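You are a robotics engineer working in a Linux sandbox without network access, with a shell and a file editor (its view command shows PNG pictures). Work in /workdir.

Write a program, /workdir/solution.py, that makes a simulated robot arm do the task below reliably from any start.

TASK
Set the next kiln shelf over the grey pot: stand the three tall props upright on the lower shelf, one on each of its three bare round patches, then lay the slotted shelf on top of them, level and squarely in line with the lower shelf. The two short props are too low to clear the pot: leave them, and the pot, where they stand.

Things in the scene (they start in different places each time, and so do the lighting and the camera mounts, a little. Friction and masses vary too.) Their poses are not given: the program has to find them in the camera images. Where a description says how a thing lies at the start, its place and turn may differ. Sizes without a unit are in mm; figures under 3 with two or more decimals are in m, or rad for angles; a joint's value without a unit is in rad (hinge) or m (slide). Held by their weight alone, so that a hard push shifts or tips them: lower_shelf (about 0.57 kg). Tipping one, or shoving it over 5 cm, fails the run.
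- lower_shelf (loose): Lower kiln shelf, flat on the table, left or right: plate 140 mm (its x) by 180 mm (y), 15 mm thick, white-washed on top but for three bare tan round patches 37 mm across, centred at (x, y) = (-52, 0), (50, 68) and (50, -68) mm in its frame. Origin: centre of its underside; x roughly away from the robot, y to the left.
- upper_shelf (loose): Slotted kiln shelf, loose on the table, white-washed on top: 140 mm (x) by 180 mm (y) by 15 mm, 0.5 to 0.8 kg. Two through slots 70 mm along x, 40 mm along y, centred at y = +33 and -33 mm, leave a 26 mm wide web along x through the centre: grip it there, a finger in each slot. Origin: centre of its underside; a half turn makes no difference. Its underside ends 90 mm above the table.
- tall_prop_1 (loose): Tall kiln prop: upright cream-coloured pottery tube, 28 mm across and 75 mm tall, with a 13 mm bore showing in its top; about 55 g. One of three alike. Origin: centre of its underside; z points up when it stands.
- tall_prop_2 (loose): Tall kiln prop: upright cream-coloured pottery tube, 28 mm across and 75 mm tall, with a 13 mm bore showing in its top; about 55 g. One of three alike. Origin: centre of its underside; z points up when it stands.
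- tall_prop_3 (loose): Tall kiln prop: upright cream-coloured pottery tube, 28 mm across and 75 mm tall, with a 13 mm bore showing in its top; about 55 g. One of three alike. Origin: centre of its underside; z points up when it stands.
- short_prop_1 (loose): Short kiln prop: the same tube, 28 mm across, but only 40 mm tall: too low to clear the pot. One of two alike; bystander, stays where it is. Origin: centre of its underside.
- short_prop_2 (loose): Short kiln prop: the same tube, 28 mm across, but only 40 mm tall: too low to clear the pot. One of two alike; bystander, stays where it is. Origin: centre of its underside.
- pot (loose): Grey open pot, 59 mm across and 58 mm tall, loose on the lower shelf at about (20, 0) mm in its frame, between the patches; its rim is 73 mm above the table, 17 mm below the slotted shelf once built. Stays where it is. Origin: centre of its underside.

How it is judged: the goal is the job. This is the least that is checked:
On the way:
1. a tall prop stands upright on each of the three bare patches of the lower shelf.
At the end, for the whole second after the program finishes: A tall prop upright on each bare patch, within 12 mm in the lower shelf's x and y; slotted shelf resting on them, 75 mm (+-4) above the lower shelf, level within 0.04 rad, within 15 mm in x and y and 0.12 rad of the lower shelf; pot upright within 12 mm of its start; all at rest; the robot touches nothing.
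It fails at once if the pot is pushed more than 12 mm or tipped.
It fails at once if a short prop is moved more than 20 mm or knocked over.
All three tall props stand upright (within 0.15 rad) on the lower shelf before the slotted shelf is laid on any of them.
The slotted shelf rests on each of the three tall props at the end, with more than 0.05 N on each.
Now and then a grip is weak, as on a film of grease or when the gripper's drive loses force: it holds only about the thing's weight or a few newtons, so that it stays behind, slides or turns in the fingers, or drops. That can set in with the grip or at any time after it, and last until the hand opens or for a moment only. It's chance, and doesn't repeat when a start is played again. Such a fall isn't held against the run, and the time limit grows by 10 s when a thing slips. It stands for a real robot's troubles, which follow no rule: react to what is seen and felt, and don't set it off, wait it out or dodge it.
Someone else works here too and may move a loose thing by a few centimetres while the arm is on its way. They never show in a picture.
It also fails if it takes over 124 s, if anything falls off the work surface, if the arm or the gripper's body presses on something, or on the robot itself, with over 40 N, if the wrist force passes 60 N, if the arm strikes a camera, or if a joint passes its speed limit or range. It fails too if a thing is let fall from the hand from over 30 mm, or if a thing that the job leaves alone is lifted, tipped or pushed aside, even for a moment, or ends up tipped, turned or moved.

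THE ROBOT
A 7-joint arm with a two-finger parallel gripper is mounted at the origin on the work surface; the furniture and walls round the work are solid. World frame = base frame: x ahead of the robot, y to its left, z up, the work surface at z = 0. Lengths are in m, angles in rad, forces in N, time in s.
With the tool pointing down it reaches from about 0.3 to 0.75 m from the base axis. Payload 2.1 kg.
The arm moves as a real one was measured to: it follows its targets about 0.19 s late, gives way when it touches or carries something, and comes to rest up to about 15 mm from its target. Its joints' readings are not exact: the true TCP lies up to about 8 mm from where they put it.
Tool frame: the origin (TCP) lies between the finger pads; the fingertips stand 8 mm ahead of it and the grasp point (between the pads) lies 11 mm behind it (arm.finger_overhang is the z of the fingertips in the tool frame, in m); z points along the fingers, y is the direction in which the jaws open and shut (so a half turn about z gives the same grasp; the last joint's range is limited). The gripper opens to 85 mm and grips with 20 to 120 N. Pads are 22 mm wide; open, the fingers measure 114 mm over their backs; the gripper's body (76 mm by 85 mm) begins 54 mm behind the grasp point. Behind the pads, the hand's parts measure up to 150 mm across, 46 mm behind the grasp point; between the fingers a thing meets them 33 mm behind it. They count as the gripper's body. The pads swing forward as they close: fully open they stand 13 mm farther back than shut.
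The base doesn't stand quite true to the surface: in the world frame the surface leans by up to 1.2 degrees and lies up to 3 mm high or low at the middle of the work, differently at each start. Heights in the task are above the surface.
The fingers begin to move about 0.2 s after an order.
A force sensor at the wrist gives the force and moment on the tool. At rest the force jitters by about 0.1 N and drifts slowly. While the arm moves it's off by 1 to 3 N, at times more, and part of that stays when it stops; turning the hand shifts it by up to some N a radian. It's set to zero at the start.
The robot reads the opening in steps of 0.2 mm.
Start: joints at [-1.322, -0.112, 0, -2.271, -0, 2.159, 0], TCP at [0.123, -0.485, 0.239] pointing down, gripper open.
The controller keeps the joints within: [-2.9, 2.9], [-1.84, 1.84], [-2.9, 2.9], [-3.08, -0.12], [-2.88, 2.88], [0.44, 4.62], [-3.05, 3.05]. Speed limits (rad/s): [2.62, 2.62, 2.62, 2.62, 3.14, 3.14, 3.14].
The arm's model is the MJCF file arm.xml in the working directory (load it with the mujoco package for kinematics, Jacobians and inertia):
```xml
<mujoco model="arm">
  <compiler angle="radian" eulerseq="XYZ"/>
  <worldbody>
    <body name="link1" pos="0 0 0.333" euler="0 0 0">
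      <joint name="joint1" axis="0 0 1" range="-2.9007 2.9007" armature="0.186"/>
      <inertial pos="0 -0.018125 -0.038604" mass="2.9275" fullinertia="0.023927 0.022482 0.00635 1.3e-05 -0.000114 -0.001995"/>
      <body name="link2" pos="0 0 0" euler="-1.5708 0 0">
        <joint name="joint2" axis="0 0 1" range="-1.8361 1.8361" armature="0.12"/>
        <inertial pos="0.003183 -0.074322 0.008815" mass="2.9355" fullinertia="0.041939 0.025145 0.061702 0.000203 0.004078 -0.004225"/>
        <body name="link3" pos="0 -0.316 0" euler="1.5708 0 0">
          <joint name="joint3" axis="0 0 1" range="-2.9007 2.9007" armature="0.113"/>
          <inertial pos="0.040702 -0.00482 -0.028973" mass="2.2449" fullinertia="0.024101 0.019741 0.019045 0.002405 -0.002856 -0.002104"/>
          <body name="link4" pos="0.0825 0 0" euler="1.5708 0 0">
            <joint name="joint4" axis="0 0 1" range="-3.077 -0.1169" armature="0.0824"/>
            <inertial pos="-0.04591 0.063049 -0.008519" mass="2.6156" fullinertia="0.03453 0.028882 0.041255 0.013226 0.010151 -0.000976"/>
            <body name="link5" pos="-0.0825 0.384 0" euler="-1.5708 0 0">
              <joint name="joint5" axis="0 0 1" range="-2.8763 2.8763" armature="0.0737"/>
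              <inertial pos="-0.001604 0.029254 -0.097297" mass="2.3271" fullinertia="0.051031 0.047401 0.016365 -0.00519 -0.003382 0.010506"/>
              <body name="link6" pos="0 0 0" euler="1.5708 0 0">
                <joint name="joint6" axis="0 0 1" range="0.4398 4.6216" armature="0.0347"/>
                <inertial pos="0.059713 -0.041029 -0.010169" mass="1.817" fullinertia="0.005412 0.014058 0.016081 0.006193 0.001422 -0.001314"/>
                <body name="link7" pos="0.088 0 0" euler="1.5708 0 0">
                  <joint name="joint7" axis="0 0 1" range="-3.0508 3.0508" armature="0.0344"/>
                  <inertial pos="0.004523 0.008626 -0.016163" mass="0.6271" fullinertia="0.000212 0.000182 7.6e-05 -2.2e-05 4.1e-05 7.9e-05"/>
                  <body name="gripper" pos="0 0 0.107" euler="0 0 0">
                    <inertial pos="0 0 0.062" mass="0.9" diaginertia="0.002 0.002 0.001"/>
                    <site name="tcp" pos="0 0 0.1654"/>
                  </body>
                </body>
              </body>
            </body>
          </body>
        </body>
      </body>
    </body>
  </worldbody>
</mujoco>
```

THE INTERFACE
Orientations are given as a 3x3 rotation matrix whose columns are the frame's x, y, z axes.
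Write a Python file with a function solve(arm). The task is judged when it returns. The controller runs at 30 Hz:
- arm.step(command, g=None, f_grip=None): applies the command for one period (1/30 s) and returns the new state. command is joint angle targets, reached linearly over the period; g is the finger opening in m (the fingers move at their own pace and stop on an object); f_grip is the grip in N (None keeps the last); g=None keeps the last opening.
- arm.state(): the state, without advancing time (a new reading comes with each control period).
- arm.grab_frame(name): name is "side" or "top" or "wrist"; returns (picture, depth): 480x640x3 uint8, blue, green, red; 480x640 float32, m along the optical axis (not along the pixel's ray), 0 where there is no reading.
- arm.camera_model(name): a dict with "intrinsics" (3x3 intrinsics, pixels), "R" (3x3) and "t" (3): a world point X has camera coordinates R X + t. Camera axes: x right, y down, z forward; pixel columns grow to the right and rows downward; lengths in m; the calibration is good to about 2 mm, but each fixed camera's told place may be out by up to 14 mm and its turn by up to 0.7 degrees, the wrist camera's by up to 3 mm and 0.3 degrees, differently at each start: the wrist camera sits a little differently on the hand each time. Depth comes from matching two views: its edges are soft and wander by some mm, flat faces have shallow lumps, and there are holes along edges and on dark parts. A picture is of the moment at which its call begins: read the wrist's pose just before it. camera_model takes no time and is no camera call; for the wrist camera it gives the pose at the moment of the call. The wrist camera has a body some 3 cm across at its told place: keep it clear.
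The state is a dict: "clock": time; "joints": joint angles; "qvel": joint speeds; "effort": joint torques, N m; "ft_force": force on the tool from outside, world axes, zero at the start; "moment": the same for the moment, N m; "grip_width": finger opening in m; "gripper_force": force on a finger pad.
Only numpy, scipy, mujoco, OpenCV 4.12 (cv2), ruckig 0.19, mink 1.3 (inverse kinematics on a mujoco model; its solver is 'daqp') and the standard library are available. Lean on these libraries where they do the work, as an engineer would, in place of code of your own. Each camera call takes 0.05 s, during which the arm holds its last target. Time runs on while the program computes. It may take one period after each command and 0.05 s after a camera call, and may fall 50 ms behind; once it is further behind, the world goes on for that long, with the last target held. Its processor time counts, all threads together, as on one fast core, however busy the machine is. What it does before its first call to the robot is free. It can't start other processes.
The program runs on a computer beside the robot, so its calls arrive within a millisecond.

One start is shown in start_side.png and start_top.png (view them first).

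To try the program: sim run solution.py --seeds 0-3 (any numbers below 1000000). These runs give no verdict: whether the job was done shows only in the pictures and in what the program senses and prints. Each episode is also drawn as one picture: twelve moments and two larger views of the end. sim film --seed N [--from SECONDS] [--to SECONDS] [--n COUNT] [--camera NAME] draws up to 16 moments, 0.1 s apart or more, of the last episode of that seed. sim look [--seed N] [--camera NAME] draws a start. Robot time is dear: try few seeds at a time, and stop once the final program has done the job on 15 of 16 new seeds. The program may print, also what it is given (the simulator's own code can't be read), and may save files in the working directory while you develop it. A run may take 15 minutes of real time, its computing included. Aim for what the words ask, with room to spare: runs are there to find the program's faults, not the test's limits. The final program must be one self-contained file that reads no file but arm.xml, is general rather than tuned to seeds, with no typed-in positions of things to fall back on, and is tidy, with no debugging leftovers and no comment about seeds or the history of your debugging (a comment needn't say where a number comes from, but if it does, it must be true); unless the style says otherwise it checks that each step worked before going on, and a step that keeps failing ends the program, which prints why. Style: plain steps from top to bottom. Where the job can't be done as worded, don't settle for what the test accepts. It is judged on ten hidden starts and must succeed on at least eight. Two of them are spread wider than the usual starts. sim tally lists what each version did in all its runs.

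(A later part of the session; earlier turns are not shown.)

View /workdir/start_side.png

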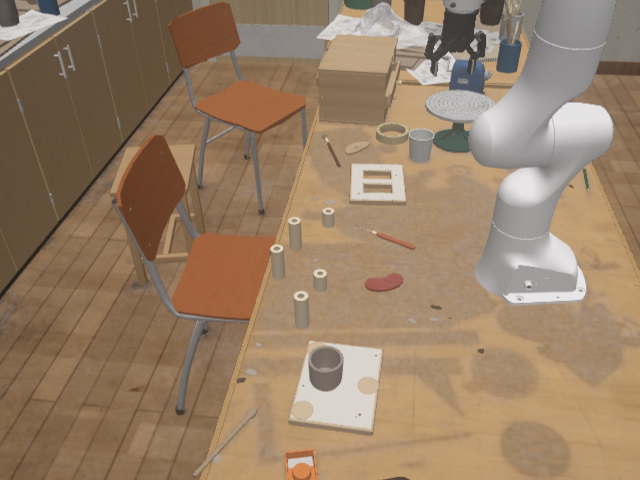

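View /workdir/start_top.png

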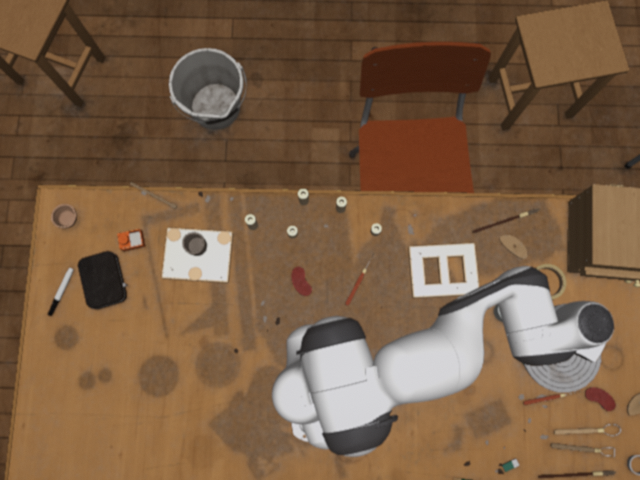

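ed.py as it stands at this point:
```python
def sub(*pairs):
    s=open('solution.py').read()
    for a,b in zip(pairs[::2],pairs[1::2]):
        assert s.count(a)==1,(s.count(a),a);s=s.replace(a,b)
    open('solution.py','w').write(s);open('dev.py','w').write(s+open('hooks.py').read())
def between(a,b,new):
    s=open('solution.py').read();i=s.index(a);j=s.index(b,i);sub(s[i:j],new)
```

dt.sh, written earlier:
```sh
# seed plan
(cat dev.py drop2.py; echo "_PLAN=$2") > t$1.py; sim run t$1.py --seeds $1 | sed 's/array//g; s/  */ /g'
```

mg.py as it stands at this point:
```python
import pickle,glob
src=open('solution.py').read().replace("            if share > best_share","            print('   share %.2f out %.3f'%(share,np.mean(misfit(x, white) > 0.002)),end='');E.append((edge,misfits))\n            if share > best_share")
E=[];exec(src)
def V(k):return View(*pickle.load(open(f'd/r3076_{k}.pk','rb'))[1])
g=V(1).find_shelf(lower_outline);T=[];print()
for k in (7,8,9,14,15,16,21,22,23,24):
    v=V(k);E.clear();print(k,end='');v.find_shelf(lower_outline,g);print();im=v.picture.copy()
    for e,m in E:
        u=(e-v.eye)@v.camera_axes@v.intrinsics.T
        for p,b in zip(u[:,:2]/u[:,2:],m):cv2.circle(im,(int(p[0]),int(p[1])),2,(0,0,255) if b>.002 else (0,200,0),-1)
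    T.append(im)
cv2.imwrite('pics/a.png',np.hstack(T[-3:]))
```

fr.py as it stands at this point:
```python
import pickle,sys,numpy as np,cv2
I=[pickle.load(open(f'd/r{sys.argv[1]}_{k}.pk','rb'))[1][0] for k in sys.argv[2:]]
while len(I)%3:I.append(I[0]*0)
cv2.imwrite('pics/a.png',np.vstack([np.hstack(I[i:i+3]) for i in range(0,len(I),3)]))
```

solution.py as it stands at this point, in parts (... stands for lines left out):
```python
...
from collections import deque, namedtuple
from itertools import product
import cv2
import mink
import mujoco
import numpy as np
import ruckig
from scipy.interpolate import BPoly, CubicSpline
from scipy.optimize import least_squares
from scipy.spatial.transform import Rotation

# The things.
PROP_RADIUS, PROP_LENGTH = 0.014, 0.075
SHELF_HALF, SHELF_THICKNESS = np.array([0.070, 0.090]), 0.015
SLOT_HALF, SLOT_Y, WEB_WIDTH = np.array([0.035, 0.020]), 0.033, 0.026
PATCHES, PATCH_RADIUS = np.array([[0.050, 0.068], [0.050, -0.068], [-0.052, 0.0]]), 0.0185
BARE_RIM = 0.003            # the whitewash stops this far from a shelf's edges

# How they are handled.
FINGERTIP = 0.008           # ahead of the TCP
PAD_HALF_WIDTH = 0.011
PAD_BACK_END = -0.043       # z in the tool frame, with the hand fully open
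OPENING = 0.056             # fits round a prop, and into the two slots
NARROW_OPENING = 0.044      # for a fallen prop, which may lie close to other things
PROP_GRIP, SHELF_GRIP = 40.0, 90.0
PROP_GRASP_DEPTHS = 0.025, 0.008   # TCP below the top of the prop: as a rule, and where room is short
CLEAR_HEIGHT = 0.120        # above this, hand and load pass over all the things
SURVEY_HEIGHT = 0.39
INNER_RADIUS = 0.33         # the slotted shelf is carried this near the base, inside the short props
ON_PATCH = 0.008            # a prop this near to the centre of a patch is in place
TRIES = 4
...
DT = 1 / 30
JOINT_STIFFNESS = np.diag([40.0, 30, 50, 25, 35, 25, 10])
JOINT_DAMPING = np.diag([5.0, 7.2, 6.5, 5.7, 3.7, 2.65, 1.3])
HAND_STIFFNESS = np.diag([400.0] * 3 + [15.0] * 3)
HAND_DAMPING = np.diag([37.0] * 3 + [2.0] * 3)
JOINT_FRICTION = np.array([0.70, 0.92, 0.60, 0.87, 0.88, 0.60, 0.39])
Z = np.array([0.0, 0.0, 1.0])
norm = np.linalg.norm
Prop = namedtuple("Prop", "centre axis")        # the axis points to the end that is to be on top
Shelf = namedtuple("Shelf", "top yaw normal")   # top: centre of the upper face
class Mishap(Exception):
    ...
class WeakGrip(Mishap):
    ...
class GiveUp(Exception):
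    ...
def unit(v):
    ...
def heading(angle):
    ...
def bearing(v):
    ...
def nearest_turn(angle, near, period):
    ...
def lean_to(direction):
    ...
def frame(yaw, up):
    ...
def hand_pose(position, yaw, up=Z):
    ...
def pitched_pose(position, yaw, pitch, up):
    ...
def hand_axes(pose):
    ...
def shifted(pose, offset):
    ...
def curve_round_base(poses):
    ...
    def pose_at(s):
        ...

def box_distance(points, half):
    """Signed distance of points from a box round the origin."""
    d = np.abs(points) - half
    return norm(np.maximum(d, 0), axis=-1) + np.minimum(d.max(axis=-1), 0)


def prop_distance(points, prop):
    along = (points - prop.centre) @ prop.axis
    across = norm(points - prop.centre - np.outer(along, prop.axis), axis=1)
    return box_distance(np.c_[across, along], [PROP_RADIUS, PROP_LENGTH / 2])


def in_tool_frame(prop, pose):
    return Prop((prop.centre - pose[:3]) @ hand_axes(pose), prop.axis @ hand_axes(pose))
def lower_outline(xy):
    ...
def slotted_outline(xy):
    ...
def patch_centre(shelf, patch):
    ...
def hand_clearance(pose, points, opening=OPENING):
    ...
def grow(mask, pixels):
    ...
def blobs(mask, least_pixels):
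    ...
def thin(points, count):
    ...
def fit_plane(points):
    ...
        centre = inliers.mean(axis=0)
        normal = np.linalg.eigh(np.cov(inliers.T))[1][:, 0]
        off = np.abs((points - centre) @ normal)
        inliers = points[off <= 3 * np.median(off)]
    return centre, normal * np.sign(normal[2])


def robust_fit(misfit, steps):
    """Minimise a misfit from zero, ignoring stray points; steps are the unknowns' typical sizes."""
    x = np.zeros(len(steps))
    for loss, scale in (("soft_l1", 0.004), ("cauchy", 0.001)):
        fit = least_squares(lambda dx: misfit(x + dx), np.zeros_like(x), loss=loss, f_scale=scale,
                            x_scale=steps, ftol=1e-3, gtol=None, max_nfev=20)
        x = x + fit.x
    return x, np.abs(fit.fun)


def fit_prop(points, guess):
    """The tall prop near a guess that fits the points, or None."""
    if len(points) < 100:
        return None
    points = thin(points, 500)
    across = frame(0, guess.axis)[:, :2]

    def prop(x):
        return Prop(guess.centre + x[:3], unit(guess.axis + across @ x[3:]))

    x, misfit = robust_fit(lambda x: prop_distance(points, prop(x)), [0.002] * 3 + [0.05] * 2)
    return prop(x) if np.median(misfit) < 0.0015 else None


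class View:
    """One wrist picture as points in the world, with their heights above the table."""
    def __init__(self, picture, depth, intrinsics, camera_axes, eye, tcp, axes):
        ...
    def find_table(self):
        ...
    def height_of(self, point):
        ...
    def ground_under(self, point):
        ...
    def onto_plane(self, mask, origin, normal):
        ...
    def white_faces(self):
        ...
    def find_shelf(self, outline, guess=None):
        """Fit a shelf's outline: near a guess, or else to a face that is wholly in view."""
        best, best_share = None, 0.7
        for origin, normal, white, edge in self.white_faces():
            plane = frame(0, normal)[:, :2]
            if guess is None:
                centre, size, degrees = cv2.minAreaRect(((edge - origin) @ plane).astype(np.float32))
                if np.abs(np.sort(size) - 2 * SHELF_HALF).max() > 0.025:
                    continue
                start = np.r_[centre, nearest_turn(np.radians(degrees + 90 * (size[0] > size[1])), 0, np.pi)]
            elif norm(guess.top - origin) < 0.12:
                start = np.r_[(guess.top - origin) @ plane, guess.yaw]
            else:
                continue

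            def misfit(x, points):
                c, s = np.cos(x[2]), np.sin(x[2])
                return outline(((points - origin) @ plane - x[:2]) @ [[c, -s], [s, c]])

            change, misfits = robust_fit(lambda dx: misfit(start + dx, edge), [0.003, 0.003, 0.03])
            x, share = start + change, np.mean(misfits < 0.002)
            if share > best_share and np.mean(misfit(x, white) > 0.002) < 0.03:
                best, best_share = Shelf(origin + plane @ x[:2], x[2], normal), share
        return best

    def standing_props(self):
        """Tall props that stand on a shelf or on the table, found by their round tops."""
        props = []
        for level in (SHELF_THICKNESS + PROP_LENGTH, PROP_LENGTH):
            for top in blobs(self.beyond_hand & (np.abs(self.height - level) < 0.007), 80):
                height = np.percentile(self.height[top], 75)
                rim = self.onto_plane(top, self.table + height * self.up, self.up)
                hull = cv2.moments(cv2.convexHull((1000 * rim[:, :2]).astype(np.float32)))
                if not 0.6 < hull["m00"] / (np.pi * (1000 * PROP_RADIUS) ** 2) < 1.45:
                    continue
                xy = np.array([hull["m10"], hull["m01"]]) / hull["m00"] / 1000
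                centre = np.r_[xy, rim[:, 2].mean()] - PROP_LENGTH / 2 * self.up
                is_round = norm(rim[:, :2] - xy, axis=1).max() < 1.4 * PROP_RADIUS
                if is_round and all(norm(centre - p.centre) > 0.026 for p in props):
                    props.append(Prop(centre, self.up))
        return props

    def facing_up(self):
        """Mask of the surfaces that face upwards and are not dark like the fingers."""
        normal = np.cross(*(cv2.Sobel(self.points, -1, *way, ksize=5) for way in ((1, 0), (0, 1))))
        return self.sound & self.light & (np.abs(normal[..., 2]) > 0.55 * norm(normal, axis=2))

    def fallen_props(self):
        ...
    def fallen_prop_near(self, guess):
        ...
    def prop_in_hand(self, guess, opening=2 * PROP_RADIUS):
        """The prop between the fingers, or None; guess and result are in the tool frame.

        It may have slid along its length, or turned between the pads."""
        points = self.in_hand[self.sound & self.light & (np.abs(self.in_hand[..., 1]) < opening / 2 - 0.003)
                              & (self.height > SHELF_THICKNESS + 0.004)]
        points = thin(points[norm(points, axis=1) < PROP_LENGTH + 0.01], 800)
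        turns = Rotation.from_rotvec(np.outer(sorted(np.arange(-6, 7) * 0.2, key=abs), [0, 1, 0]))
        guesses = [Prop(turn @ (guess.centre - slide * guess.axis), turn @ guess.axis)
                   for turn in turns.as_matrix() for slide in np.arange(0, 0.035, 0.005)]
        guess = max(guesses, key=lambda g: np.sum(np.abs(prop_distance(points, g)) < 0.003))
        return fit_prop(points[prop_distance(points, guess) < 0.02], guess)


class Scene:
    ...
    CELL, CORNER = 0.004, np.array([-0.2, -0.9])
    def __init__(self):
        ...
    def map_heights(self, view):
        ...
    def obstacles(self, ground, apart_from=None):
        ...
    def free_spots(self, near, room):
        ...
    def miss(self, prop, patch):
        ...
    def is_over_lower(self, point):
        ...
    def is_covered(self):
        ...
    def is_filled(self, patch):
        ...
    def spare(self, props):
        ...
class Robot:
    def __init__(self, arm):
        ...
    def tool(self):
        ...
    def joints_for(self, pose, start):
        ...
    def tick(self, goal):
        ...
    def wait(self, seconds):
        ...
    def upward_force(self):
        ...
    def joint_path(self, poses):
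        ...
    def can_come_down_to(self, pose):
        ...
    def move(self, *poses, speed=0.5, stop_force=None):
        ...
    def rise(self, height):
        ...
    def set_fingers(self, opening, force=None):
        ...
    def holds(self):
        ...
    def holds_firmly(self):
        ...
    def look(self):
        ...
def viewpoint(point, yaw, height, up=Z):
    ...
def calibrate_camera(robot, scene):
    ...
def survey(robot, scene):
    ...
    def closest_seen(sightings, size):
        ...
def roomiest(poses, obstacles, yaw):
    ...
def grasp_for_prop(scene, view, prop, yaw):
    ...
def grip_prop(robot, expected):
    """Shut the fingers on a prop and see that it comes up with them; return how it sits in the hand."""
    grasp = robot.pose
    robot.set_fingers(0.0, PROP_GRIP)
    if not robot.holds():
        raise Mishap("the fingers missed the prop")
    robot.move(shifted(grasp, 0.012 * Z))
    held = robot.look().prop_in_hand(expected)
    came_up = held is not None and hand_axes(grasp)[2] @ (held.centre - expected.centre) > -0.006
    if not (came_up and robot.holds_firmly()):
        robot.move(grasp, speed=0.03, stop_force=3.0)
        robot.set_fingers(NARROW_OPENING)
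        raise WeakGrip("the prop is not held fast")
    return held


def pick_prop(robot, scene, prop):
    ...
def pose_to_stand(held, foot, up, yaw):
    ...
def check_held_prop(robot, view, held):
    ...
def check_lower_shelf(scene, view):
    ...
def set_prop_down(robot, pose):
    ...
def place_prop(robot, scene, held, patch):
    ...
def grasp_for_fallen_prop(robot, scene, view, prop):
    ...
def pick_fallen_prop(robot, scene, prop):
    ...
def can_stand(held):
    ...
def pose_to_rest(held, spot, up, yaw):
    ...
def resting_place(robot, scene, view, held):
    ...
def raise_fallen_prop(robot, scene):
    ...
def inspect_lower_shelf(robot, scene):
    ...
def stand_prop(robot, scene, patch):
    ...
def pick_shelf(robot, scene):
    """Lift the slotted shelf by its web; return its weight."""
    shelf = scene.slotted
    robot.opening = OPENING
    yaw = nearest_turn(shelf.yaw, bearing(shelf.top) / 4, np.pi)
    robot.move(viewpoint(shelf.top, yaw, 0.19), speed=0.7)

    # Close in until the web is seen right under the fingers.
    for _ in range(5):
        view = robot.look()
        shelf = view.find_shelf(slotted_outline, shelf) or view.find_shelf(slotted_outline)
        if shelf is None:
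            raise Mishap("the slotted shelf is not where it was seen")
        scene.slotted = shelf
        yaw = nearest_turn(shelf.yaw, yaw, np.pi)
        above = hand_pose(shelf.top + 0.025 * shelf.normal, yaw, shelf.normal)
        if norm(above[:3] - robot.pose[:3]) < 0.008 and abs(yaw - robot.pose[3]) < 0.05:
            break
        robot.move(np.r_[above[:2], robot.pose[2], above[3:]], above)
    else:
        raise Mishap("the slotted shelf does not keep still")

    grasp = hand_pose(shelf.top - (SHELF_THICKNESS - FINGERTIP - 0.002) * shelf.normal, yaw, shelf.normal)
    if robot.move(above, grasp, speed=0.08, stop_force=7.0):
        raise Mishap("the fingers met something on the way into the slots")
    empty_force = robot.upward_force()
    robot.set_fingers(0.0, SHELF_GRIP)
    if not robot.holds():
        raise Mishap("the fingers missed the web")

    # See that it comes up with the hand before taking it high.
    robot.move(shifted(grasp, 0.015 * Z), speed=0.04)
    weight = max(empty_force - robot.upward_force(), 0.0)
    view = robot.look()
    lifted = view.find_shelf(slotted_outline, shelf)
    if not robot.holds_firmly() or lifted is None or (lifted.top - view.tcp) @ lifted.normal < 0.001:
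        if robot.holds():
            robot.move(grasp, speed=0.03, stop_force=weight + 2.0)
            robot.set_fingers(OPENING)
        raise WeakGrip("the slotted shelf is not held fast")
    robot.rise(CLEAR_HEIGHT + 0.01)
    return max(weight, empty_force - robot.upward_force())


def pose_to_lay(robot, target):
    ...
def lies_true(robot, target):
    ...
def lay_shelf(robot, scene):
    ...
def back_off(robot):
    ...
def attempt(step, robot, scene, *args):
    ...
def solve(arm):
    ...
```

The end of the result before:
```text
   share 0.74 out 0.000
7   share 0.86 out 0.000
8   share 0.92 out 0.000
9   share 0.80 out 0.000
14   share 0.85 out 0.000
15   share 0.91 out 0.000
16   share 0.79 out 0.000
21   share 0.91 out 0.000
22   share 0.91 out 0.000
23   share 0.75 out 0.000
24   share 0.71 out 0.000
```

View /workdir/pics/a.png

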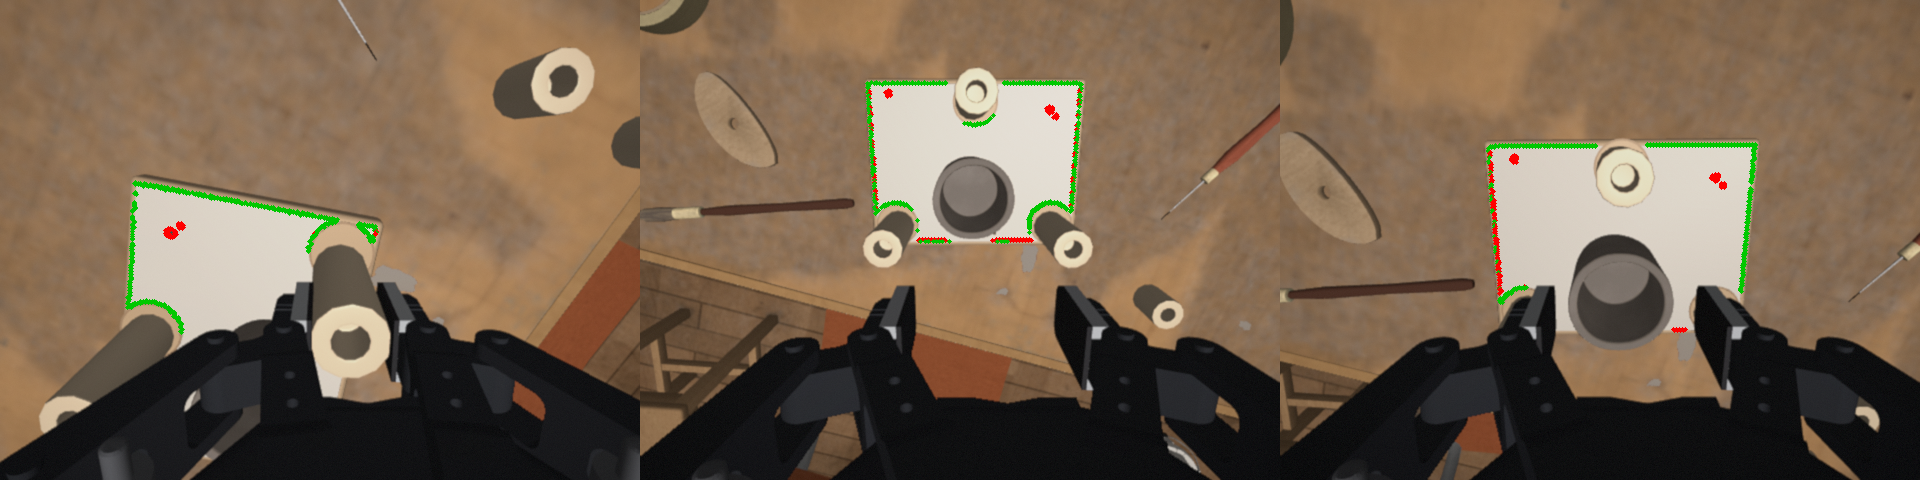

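```bash
cd /workdir; python3 - <<'E'
from ed import *
sub('''def robust_fit(misfit, steps):
    """Minimise a misfit from zero, ignoring stray points; steps are the unknowns' typical sizes."""''','''def robust_fit(misfit, steps, noise):
    """Minimise a misfit from zero, ignoring points well beyond the noise; steps scale the unknowns."""''',
'("cauchy", 0.001)','("cauchy", noise)',"[0.002] * 3 + [0.05] * 2)","[0.002] * 3 + [0.05] * 2, 0.001)",
"[0.003, 0.003, 0.03])","[0.003, 0.003, 0.03], 0.002)",
"np.mean(misfits < 0.002)","np.mean(misfits < EDGE_TOLERANCE)","misfit(x, white) > 0.002","misfit(x, white) > EDGE_TOLERANCE",
"\n\n# How they are handled.","\nEDGE_TOLERANCE = 0.004      # a seen edge may be this far out, given the camera's error of scale\n\n# How they are handled.")
from solution import *
import pickle
for f in (.98,.99,1,1.01,1.02):
    def V(k):
        a=list(pickle.load(open(f'd/r3076_{k}.pk','rb'))[1]);a[2]=a[2]*[[f,1,1],[1,f,1],[1,1,1]];return View(*a)
    g=V(1).find_shelf(lower_outline);s=V(25).find_shelf(slotted_outline)
    print(f,[int(V(k).find_shelf(lower_outline,g) is not None) for k in (1,7,8,9,14,16,22,23,24)],
      [int(V(k).find_shelf(slotted_outline,s) is not None) for k in (25,26,27)],
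      'confused',[int(V(k).find_shelf(slotted_outline) is not None) for k in (1,9,16,23,24)],[int(V(k).find_shelf(lower_outline) is not None) for k in (25,26,29)],
      'props',len(V(23).standing_props()),V(22).prop_in_hand(Prop(.0125*Z,-Z)) is not None)
E
sh dt.sh 7 "[(1,2.1)]" | grep -v "outline ((\|inhand.* -\(1000\|999\)[.0-9 ]*\])) w"; sh dt.sh 9 "[(2,3.6)]" | grep -v "outline ((\|inhand.* -\(1000\|999\)[.0-9 ]*\])) w"
```

```text
0.98 [1, 1, 1, 1, 1, 1, 1, 1, 1] [1, 1, 1] confused [0, 0, 0, 0, 0] [0, 0, 0] props 3 True
0.99 [1, 1, 1, 1, 1, 1, 1, 1, 1] [1, 1, 1] confused [0, 0, 0, 0, 0] [0, 0, 0] props 3 True
1 [1, 1, 1, 1, 1, 1, 1, 1, 1] [1, 1, 1] confused [0, 0, 0, 0, 0] [0, 0, 0] props 3 True
1.01 [1, 1, 1, 1, 1, 1, 1, 1, 1] [1, 1, 1] confused [0, 0, 0, 0, 0] [0, 0, 0] props 3 True
1.02 [1, 1, 1, 1, 1, 1, 1, 0, 0] [1, 1, 1] confused [0, 0, 0, 0, 0] [0, 0, 0] props 3 True
seed 7: ran (118.22 s, 0.12 s of it while the program computed)
 peaks (forces smoothed over 0.04 s; joint_speed as a share of its limit): {'wrist_N': 7.96, 'joint_speed': 0.53}
 printed:
 DROP at 10.2167
 12.5 s, stand_prop: the prop slipped from the hand
 22.6 #13 inhand (([ 5.1, -0.1, 3.3]), ([-1000. , 6.4, -0.6])) w 25.2
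 26.9 #14 inhand (([ 5.2, -0.1, 3.3]), ([-999.9, 11.1, -0.2])) w 25.2
 28.4 contact, left [ 1. -0. 11.6] {'speed': 0.015, 'stop_force': 2.5}
 39.1 #18 inhand (([-4.1, -0. , 0.5]), ([-707.3, 6.5, -706.9])) w 25.2
 44.4 #19 inhand (([-4.1, 0.1, 0.5]), ([-704.8, 1.9, -709.4])) w 25.2
 45.8 contact, left [ 0.4 0.2 12.5] {'speed': 0.015, 'stop_force': 2.5}
 61.7 contact, left [ 0.5 -0.4 11.7] {'speed': 0.015, 'stop_force': 2.5}
 64.3 miss [134.7 2. 120.6]
 A prop stands on patch 2, 2.0 mm from its centre.
 76.4 contact, left [ 0.5 -0.7 11.8] {'speed': 0.015, 'stop_force': 2.5}
 78.9 miss [122.7 2.2 2.3]
 A prop stands on patch 3, 2.3 mm from its centre.
 90.5 contact, left [ 0.9 0.1 11.7] {'speed': 0.015, 'stop_force': 2.5}
 93.0 miss [3. 1.3 2.4]
 A prop stands on patch 1, 3.0 mm from its centre.
 99.8 s, lay_shelf: the slotted shelf is not held fast
 114.7 contact, left [ 1.2 -0.5 20. ] {'speed': 0.015, 'stop_force': np.float64(7.266024671040216)}
 The slotted shelf lies 2.4 mm aside and -0.0 mm high, turned 0.000 rad and tilted 0.002 rad.
 Done: the slotted shelf lies level on the three tall props.
 tag 9175 cam [ 0.8 -0.5 -0.1] end 116.8
seed 7 drawn, picture: /workdir/pics/film_42_7.png
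1 run
seed 9: ran (76.58 s, 0.08 s of it while the program computed)
 peaks (forces smoothed over 0.04 s; joint_speed as a share of its limit): {'wrist_N': 6.44, 'joint_speed': 0.51}; upsets: ['tall_prop_1 was moved 22 mm at 4.4 s']
 printed:
 15.1 contact, left [ 0.8 -0.2 11.7] {'speed': 0.015, 'stop_force': 2.5}
 17.9 miss [134.4 2.3 120.3]
 A prop stands on patch 2, 2.3 mm from its centre.
 DROP at 25.950000000000003
 26.8 s, stand_prop: the prop slipped from the hand
 32.1 miss [104.3 2.2 19. ]
 42.9 contact, left [ 0.4 -0.9 11.6] {'speed': 0.015, 'stop_force': 2.5}
 45.5 miss [124.2 2.4 3.1]
 A prop stands on patch 3, 3.1 mm from its centre.
 57.0 contact, left [ 0.7 -0.8 11.7] {'speed': 0.015, 'stop_force': 2.5}
 60.2 miss [3.5 2.6 2.3]
 A prop stands on patch 1, 3.5 mm from its centre.
 73.1 contact, left [ 1.4 0.1 20.1] {'speed': 0.015, 'stop_force': np.float64(6.668280808325584)}
 The slotted shelf lies 2.0 mm aside and 0.1 mm high, turned 0.002 rad and tilted 0.002 rad.
 Done: the slotted shelf lies level on the three tall props.
 tag 6232 cam [ 0.9 1.6 -0.1] end 75.2
seed 9 drawn, picture: /workdir/pics/film_43_9.png
1 run
```

```bash
cd /workdir; md5sum solution.py; sim run solution.py --seeds 2000-2007 | tee f1.txt | grep -v drawn
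```

```text
c94f377b6c10819f85b2c41a7128dd87  solution.py
seed 2000: ran (71.02 s, 0.05 s of it while the program computed)
  peaks (forces smoothed over 0.04 s; joint_speed as a share of its limit): {'wrist_N': 6.76, 'joint_speed': 0.53}; upsets: ['tall_prop_1 was moved 18 mm at 4.2 s']
  printed:
    A prop stands on patch 2, 1.2 mm from its centre.
    A prop stands on patch 3, 2.1 mm from its centre.
    39.8 s, stand_prop: the prop is not held fast
    A prop stands on patch 1, 3.7 mm from its centre.
    The slotted shelf lies 2.7 mm aside and -0.1 mm high, turned 0.003 rad and tilted 0.001 rad.
    Done: the slotted shelf lies level on the three tall props.
seed 2001: ran (82.58 s)
  peaks (forces smoothed over 0.04 s; joint_speed as a share of its limit): {'wrist_N': 8.36, 'joint_speed': 0.51}
  printed:
    11.4 s, stand_prop: the prop is not held fast
    A prop stands on patch 2, 2.5 mm from its centre.
    A prop stands on patch 3, 1.5 mm from its centre.
    A prop stands on patch 1, 4.2 mm from its centre.
    62.7 s, lay_shelf: the slotted shelf is not held fast
    The slotted shelf lies 2.4 mm aside and -0.3 mm high, turned 0.001 rad and tilted 0.001 rad.
    Done: the slotted shelf lies level on the three tall props.
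seed 2002: ran (86.15 s, 0.05 s of it while the program computed)
  peaks (forces smoothed over 0.04 s; joint_speed as a share of its limit): {'wrist_N': 8.42, 'joint_speed': 0.54}
  printed:
    A prop stands on patch 2, 1.2 mm from its centre.
    24.4 s, stand_prop: the prop is not held fast
    A prop stands on patch 3, 2.3 mm from its centre.
    45.5 s, stand_prop: the prop is not held fast
    A prop stands on patch 1, 2.6 mm from its centre.
    67.3 s, lay_shelf: the slotted shelf is not held fast
    The slotted shelf lies 2.1 mm aside and 0.1 mm high, turned 0.002 rad and tilted 0.001 rad.
    Done: the slotted shelf lies level on the three tall props.
seed 2003: ran (64.73 s, 0.05 s of it while the program computed)
  peaks (forces smoothed over 0.04 s; joint_speed as a share of its limit): {'wrist_N': 8.38, 'joint_speed': 0.51}
  printed:
    A prop stands on patch 2, 2.0 mm from its centre.
    A prop stands on patch 3, 1.5 mm from its centre.
    A prop stands on patch 1, 3.6 mm from its centre.
    The slotted shelf lies 2.8 mm aside and -0.1 mm high, turned 0.000 rad and tilted 0.002 rad.
    Done: the slotted shelf lies level on the three tall props.
seed 2004: ran (79.73 s)
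  peaks (forces smoothed over 0.04 s; joint_speed as a share of its limit): {'wrist_N': 9.2, 'joint_speed': 0.52}; upsets: ['tall_prop_1 was moved 35 mm at 5.4 s']
  printed:
    10.4 s, stand_prop: the prop is not held fast
    A prop stands on patch 2, 2.4 mm from its centre.
    32.2 s, stand_prop: the prop is not held fast
    A prop stands on patch 3, 2.8 mm from its centre.
    A prop stands on patch 1, 3.8 mm from its centre.
    The slotted shelf lies 2.8 mm aside and -0.3 mm high, turned 0.004 rad and tilted 0.002 rad.
    Done: the slotted shelf lies level on the three tall props.
seed 2005: ran (69.65 s)
  peaks (forces smoothed over 0.04 s; joint_speed as a share of its limit): {'wrist_N': 9.88, 'joint_speed': 0.56}; upsets: ['tall_prop_1 was moved 27 mm at 4.4 s']
  printed:
    10.4 s, stand_prop: the prop is not held fast
    A prop stands on patch 1, 3.0 mm from its centre.
    A prop stands on patch 3, 2.8 mm from its centre.
    A prop stands on patch 2, 1.8 mm from its centre.
    The slotted shelf lies 2.3 mm aside and -0.2 mm high, turned 0.001 rad and tilted 0.002 rad.
    Done: the slotted shelf lies level on the three tall props.
seed 2006: ran (64.49 s, 0.06 s of it while the program computed)
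  peaks (forces smoothed over 0.04 s; joint_speed as a share of its limit): {'wrist_N': 8.86, 'joint_speed': 0.54}; upsets: ['tall_prop_1 was moved 24 mm at 4.4 s']
  printed:
    A prop stands on patch 1, 2.2 mm from its centre.
    A prop stands on patch 3, 1.8 mm from its centre.
    A prop stands on patch 2, 1.7 mm from its centre.
    The slotted shelf lies 2.9 mm aside and -0.1 mm high, turned 0.004 rad and tilted 0.001 rad.
    Done: the slotted shelf lies level on the three tall props.
seed 2007: ran (37.38 s)
  peaks (forces smoothed over 0.04 s; joint_speed as a share of its limit): {'wrist_N': 2.14, 'joint_speed': 0.51}; upsets: ['tall_prop_1 was moved 34 mm at 4.3 s']
  printed:
    7.9 s, stand_prop: the prop is not between the fingers
    17.3 s, stand_prop: the prop is not between the fingers
    26.6 s, stand_prop: the prop is not between the fingers
    36.0 s, stand_prop: the prop is not between the fingers
    Stopped: stand_prop failed 4 times, the last time because the prop is not between the fingers.
8 run
```

```bash
cd /workdir; sim film --seed 2002 --from 21.8 --to 24.2 --n 8 --camera wrist >/dev/null; cp $(ls -t pics/part* | head -1) pics/b.png; (cat dev.py; echo TRIES=1) > t.py; sim run t.py --seeds 2007 | tee o; T=$(grep -o 'tag [0-9]*' o | cut -d' ' -f2); python3 fr.py $T 3 4 5; python3 - <<E
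import pickle
exec(open('solution.py').read().replace("    return prop(x) if","    print(len(points),x,np.percentile(misfit,[25,50,75]))\n    return prop(x) if"))
v=View(*pickle.load(open('d/r${T}_5.pk','rb'))[1]);v.prop_in_hand(Prop(.0125*Z,-Z),OPENING);print(v.picture[300,345],v.picture[440,330],v.picture[400,250])
m=v.sound&v.light&(abs(v.in_hand[...,1])<.025)&(v.height>.019)&(norm(v.in_hand,axis=2)<.085)
a=cv2.imread('pics/a.png');a[:,:640]=v.picture;a[:,:640][m,1]=255;cv2.imwrite('pics/a.png',a)
E
```

View /workdir/pics/a.png

View /workdir/pics/b.png

```text
seed 2007: ran (9.23 s)
  peaks (forces smoothed over 0.04 s; joint_speed as a share of its limit): {'wrist_N': 2.12, 'joint_speed': 0.51}; upsets: ['tall_prop_1 was moved 34 mm at 4.3 s']
  printed:
      7.9 #5 inhand None w 55.9
    7.9 s, stand_prop: the prop is not between the fingers
    Stopped: stand_prop failed 1 times, the last time because the prop is not between the fingers.
    tag 2803 cam [ 0.1  1.5 -0.9] end   7.9
seed 2007 drawn, picture: /workdir/pics/film_52_2007.png
1 run
587 [-0.00844056 -0.00319763  0.00099736 -0.01204143  0.0179595 ] [0.00041732 0.00224623 0.00651197]
[ 81  97 107] [19 18 16] [22 21 19]
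```

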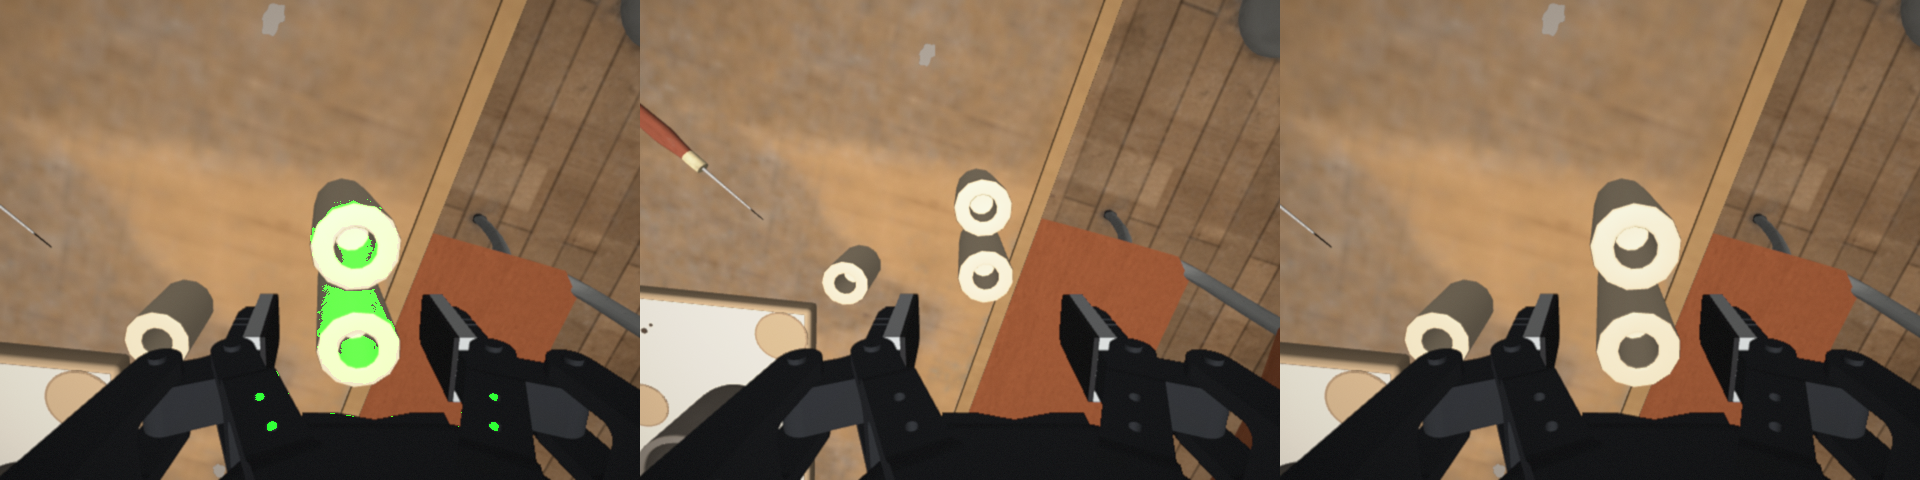

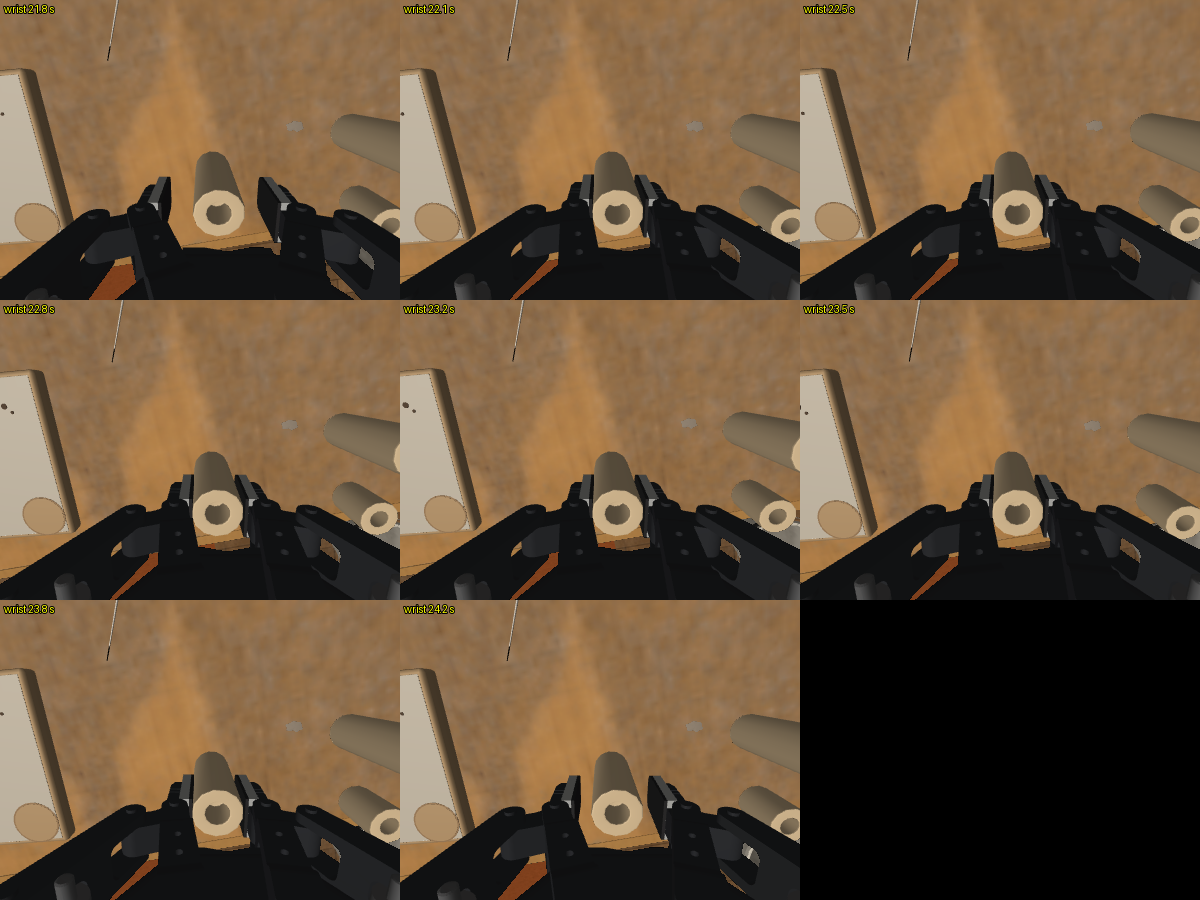

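```bash
cd /workdir; python3 - <<'E'
from ed import *
sub("PROP_RADIUS, PROP_LENGTH = 0.014, 0.075","PROP_RADIUS, BORE_RADIUS, PROP_LENGTH = 0.014, 0.0065, 0.075",
'''def prop_distance(points, prop):
''','''def prop_distance(points, prop):
    """Signed distance of points from a prop's wall."""
''',
"    return box_distance(np.c_[across, along], [PROP_RADIUS, PROP_LENGTH / 2])",
"    half_wall = (PROP_RADIUS - BORE_RADIUS) / 2\n    return box_distance(np.c_[across - BORE_RADIUS - half_wall, along], [half_wall, PROP_LENGTH / 2])",
"prop_distance(points, guess) < 0.02]","prop_distance(points, guess) < 0.006]",
'''WeakGrip("the prop is not held fast")''','''WeakGrip(f"the prop is not held fast, with a grip of {grip:.0f} N")''',
'''WeakGrip("the slotted shelf is not held fast")''','''WeakGrip(f"the slotted shelf is not held fast, with a grip of {grip:.0f} N")''',
'''    if not (came_up and robot.holds_firmly()):
''','''    if not (came_up and robot.holds_firmly()):
        grip = robot.state["gripper_force"]
''',
'''lifted.normal < 0.001:
''','''lifted.normal < 0.001:
        grip = robot.state["gripper_force"]
''')
between("    def standing_props","    def facing_up",'''    def tops_at(self, level):
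        """Yield the points of each top at about a height; one as long as two props is cut in two."""
        for blob in blobs(self.beyond_hand & (np.abs(self.height - level) < 0.007), 80):
            height = np.percentile(self.height[blob], 75)
            top = self.onto_plane(blob, self.table + height * self.up, self.up)
            along = top @ np.linalg.eigh(np.cov(top.T))[1][:, 2]
            if np.ptp(along) > 3.5 * PROP_RADIUS:
                first = along < (along.min() + along.max()) / 2
                yield from (top[first], top[~first])
            else:
                yield top

    def standing_props(self):
        """Tall props that stand on a shelf or on the table, found by their round tops."""
        props = []
        for top in (*self.tops_at(SHELF_THICKNESS + PROP_LENGTH), *self.tops_at(PROP_LENGTH)):
            hull = cv2.moments(cv2.convexHull((1000 * top[:, :2]).astype(np.float32)))
            if not 0.6 < hull["m00"] / (np.pi * (1000 * PROP_RADIUS) ** 2) < 1.45:
                continue
            xy = np.array([hull["m10"], hull["m01"]]) / hull["m00"] / 1000
            centre = np.r_[xy, top[:, 2].mean()] - PROP_LENGTH / 2 * self.up
            is_round = norm(top[:, :2] - xy, axis=1).max() < 1.4 * PROP_RADIUS
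            if is_round and all(norm(centre - p.centre) > 0.026 for p in props):
                props.append(Prop(centre, self.up))
        return props

''')
import pickle,glob,re,bak1
M=[]
exec(open('solution.py').read().replace("    return prop(x) if","    M.append(np.median(misfit))\n    return prop(x) if"))
np.set_printoptions(precision=1,suppress=True,linewidth=150)
for f in sorted(glob.glob('d/r*.pk'),key=lambda f:list(map(int,re.findall(r'\d+',f)))):
    t,a=pickle.load(open(f,'rb'));v=View(*a);n,o=len(v.standing_props()),len(bak1.View(*a).standing_props())
    if n!=o:print(f,'props',o,n,[p.centre*1e3 for p in v.standing_props()])
    fl=v.fallen_props()
    if fl:print(f,'fallen',[p.centre*1e3 for p in fl])
    L=pickle.load(open('d/L%s.pk'%re.findall(r'\d+',f)[0],'rb'));w=min(L,key=lambda l:abs(l[1]['clock']-t))[1]['grip_width']
    held=.0245<w<.028
    if held or (abs(w-.056)<.001 and abs(v.height_of(v.tcp)-.05)<.003):
        g={'9175_13':Prop(np.array([.005,0,.003]),-heading(0)),'9175_14':Prop(np.array([.005,0,.003]),-heading(0)),'9175_18':Prop(np.array([.002,0,.005]),unit(np.array([-1.,0,-1]))),'9175_19':Prop(np.array([-.004,0,.0]),unit(np.array([-1.,0,-1])))}.get(f[3:-3],Prop(.0125*Z,-Z))
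        r=v.prop_in_hand(g,.028 if held else .056);print(f,held,r and (r.centre*1e3,r.axis*1e2),'%.2f'%(M[-1]*1e3))
v=View(*pickle.load(open('d/r2803_2.pk','rb'))[1]);print([p.centre*1e3 for p in v.standing_props()])
b0=blobs;blobs=lambda m,n:b0(cv2.morphologyEx(m.astype('u1'),cv2.MORPH_CLOSE,np.ones((11,11))),n);print('merged',[p.centre*1e3 for p in v.standing_props()])
E
```

```text
d/r2803_5.pk False (array([-0.8, -1.3, 13.4]), array([   0.6,    0.1, -100. ])) 0.21
d/r3076_1.pk props 3 4 [array([431. ,  59.1,  29.3]), array([422.9, -72.6,  33.2]), array([483.5, -63.7,  31.8]), array([ 457.3, -687.2,   53.8])]
d/r3076_5.pk False (array([ 3.5, -2.9, 13.3]), array([  -0.5,    1.6, -100. ])) 0.20
d/r3076_6.pk True (array([ 0.7,  0.2, 13.3]), array([  -0.8,    0.2, -100. ])) 0.19
d/r3076_7.pk True (array([ 0.5, -0. , 13.4]), array([  -0.5,    0.9, -100. ])) 0.20
d/r3076_8.pk True (array([ 0.6,  0.1, 13.4]), array([  -0.9,    0.4, -100. ])) 0.18
d/r3076_12.pk False (array([ 0.5, -1.4, 13.3]), array([  -0.2,    0.5, -100. ])) 0.22
d/r3076_13.pk True (array([ 0.5,  0.3, 13.4]), array([  -0.3,    0.3, -100. ])) 0.19
d/r3076_14.pk True (array([ 0.5,  0.2, 13.4]), array([  -0.4,   -0.2, -100. ])) 0.18
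d/r3076_15.pk True (array([ 0.5,  0.2, 13.4]), array([   0. ,    0.4, -100. ])) 0.19
d/r3076_19.pk False (array([ 1.6, -2.9, 13.5]), array([  -0.5,    0.4, -100. ])) 0.18
d/r3076_20.pk True (array([ 0.3,  0.2, 13.1]), array([  -0.5,    0.5, -100. ])) 0.19
d/r3076_21.pk True (array([ 0.4,  0.2, 13.1]), array([  -0.5,    0.3, -100. ])) 0.21
d/r3076_22.pk True (array([ 0.4,  0.3, 13.1]), array([  -0.8,    0.2, -100. ])) 0.22
d/r6232_5.pk False (array([ 2.9, -2.6, 12.8]), array([  -1.1,    0.5, -100. ])) 0.18
d/r6232_6.pk True (array([ 0.7, -0. , 12.7]), array([  -0.6,   -0.4, -100. ])) 0.17
d/r6232_7.pk True (array([ 0.7,  0.1, 12.7]), array([  -0.6,   -0.7, -100. ])) 0.18
d/r6232_8.pk True (array([ 0.7, -0.2, 12.7]), array([  -0.9,   -0.2, -100. ])) 0.17
d/r6232_12.pk False (array([ 3.1, -2.4, 12.9]), array([  -1. ,    0.1, -100. ])) 0.18
d/r6232_13.pk True (array([ 0.3, -0.1, 12.6]), array([  -0.5,   -0.6, -100. ])) 0.16
d/r6232_15.pk props 3 4 [array([ 365.4, -284.3,   53.9]), array([ 462.7, -335.4,   52.4]), array([457.5,  82.7,  25.6]), array([ 458.9, -688.5,   51. ])]
d/r6232_21.pk True (array([ 0.6, -0. , 12.6]), array([  -0.9,   -0.8, -100. ])) 0.18
d/r6232_22.pk True (array([ 0.5, -0.1, 12.6]), array([  -0.2,   -0.3, -100. ])) 0.17
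d/r6232_23.pk True (array([ 0.6, -0. , 12.6]), array([  -0.6,   -0.3, -100. ])) 0.17
d/r6232_27.pk False (array([ 1.6, -2.2, 12.9]), array([  -1.2,    0.1, -100. ])) 0.16
d/r6232_28.pk True (array([ 0.1,  0.1, 12.6]), array([  -0.2,   -0.7, -100. ])) 0.18
d/r6232_29.pk True (array([ 0.3, -0. , 12.7]), array([  -0.2,   -0.4, -100. ])) 0.18
d/r6232_30.pk True (array([ 0.3, -0. , 12.7]), array([  -0.5,   -0.2, -100. ])) 0.17
d/r9175_5.pk False (array([-1.1,  0.3, 12.6]), array([  -0.1,    0.3, -100. ])) 0.17
d/r9175_6.pk True (array([-1.1, -0. , 12.7]), array([   0.1,    0. , -100. ])) 0.17
d/r9175_8.pk fallen [array([376.4, -51.9,   9.4])]
d/r9175_9.pk fallen [array([372.5, -47.7,  14. ])]
d/r9175_10.pk fallen [array([372.8, -40.7,  13.5])]
d/r9175_11.pk fallen [array([374.2, -38.6,  14.1])]
d/r9175_12.pk fallen [array([373.6, -35.7,  14.1])]
d/r9175_13.pk fallen [array([368.1, -34.1,  25.5])]
d/r9175_13.pk True (array([ 4.9, -0.1,  3.3]), array([-100. ,    0.6,   -0.1])) 0.15
d/r9175_14.pk fallen [array([376.9,  67.2,  33.9])]
d/r9175_14.pk True (array([ 5.1, -0.1,  3.3]), array([-100. ,    1.1,   -0.1])) 0.13
d/r9175_15.pk fallen [array([381.6,  51.2,  15.3])]
d/r9175_16.pk fallen [array([385.8,  60.1,  16.8])]
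d/r9175_17.pk fallen [array([382.6,  64.6,  16. ])]
d/r9175_18.pk fallen [array([383.7,  64. ,  27. ])]
d/r9175_18.pk True (array([-3. , -0.1,  1.6]), array([-70.4,   0.5, -71.1])) 0.14
d/r9175_19.pk True (array([-4.1,  0.1,  0.5]), array([-70.3,   0.1, -71.1])) 0.16
d/r9175_23.pk False (array([ 3.8, -0.2, 12.8]), array([  -0.8,    0.2, -100. ])) 0.19
d/r9175_24.pk True (array([ 0.6, -0.3, 12.8]), array([  -0.5,    0.5, -100. ])) 0.18
d/r9175_25.pk True (array([ 0.6, -0.1, 12.9]), array([  -0.7,    0.5, -100. ])) 0.20
d/r9175_26.pk True (array([ 0.6, -0.2, 12.9]), array([  -0.8,    0.1, -100. ])) 0.17
d/r9175_30.pk False (array([ 1.4, -2.6, 12.7]), array([   0. ,    0.5, -100. ])) 0.17
d/r9175_31.pk True (array([-0.4,  0. , 12.8]), array([  -0.3,   -0.4, -100. ])) 0.18
d/r9175_32.pk True (array([-0.5,  0.1, 12.8]), array([  -0.1,   -0.7, -100. ])) 0.17
d/r9175_33.pk True (array([-0.4,  0.1, 12.8]), array([  -0.1,   -0.2, -100. ])) 0.18
d/r9175_37.pk False (array([ 1.6, -2.3, 12.8]), array([   0. ,   -0.1, -100. ])) 0.17
d/r9175_38.pk True (array([-0.4, -0. , 12.6]), array([  -0.3,    0.3, -100. ])) 0.21
d/r9175_39.pk True (array([-0.4, -0.2, 12.6]), array([   0. ,    0.7, -100. ])) 0.18
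d/r9175_40.pk True (array([-0.4, -0.1, 12.6]), array([  -0.3,    0. , -100. ])) 0.17
[array([413.2, 108.1,  37.3]), array([451.6, -63.5,  39. ]), array([ 481.9, -122.8,   40.2])]
merged [array([413.2, 108.1,  37.1]), array([451.6, -63.5,  39. ]), array([ 481.9, -122.8,   40.1])]
```

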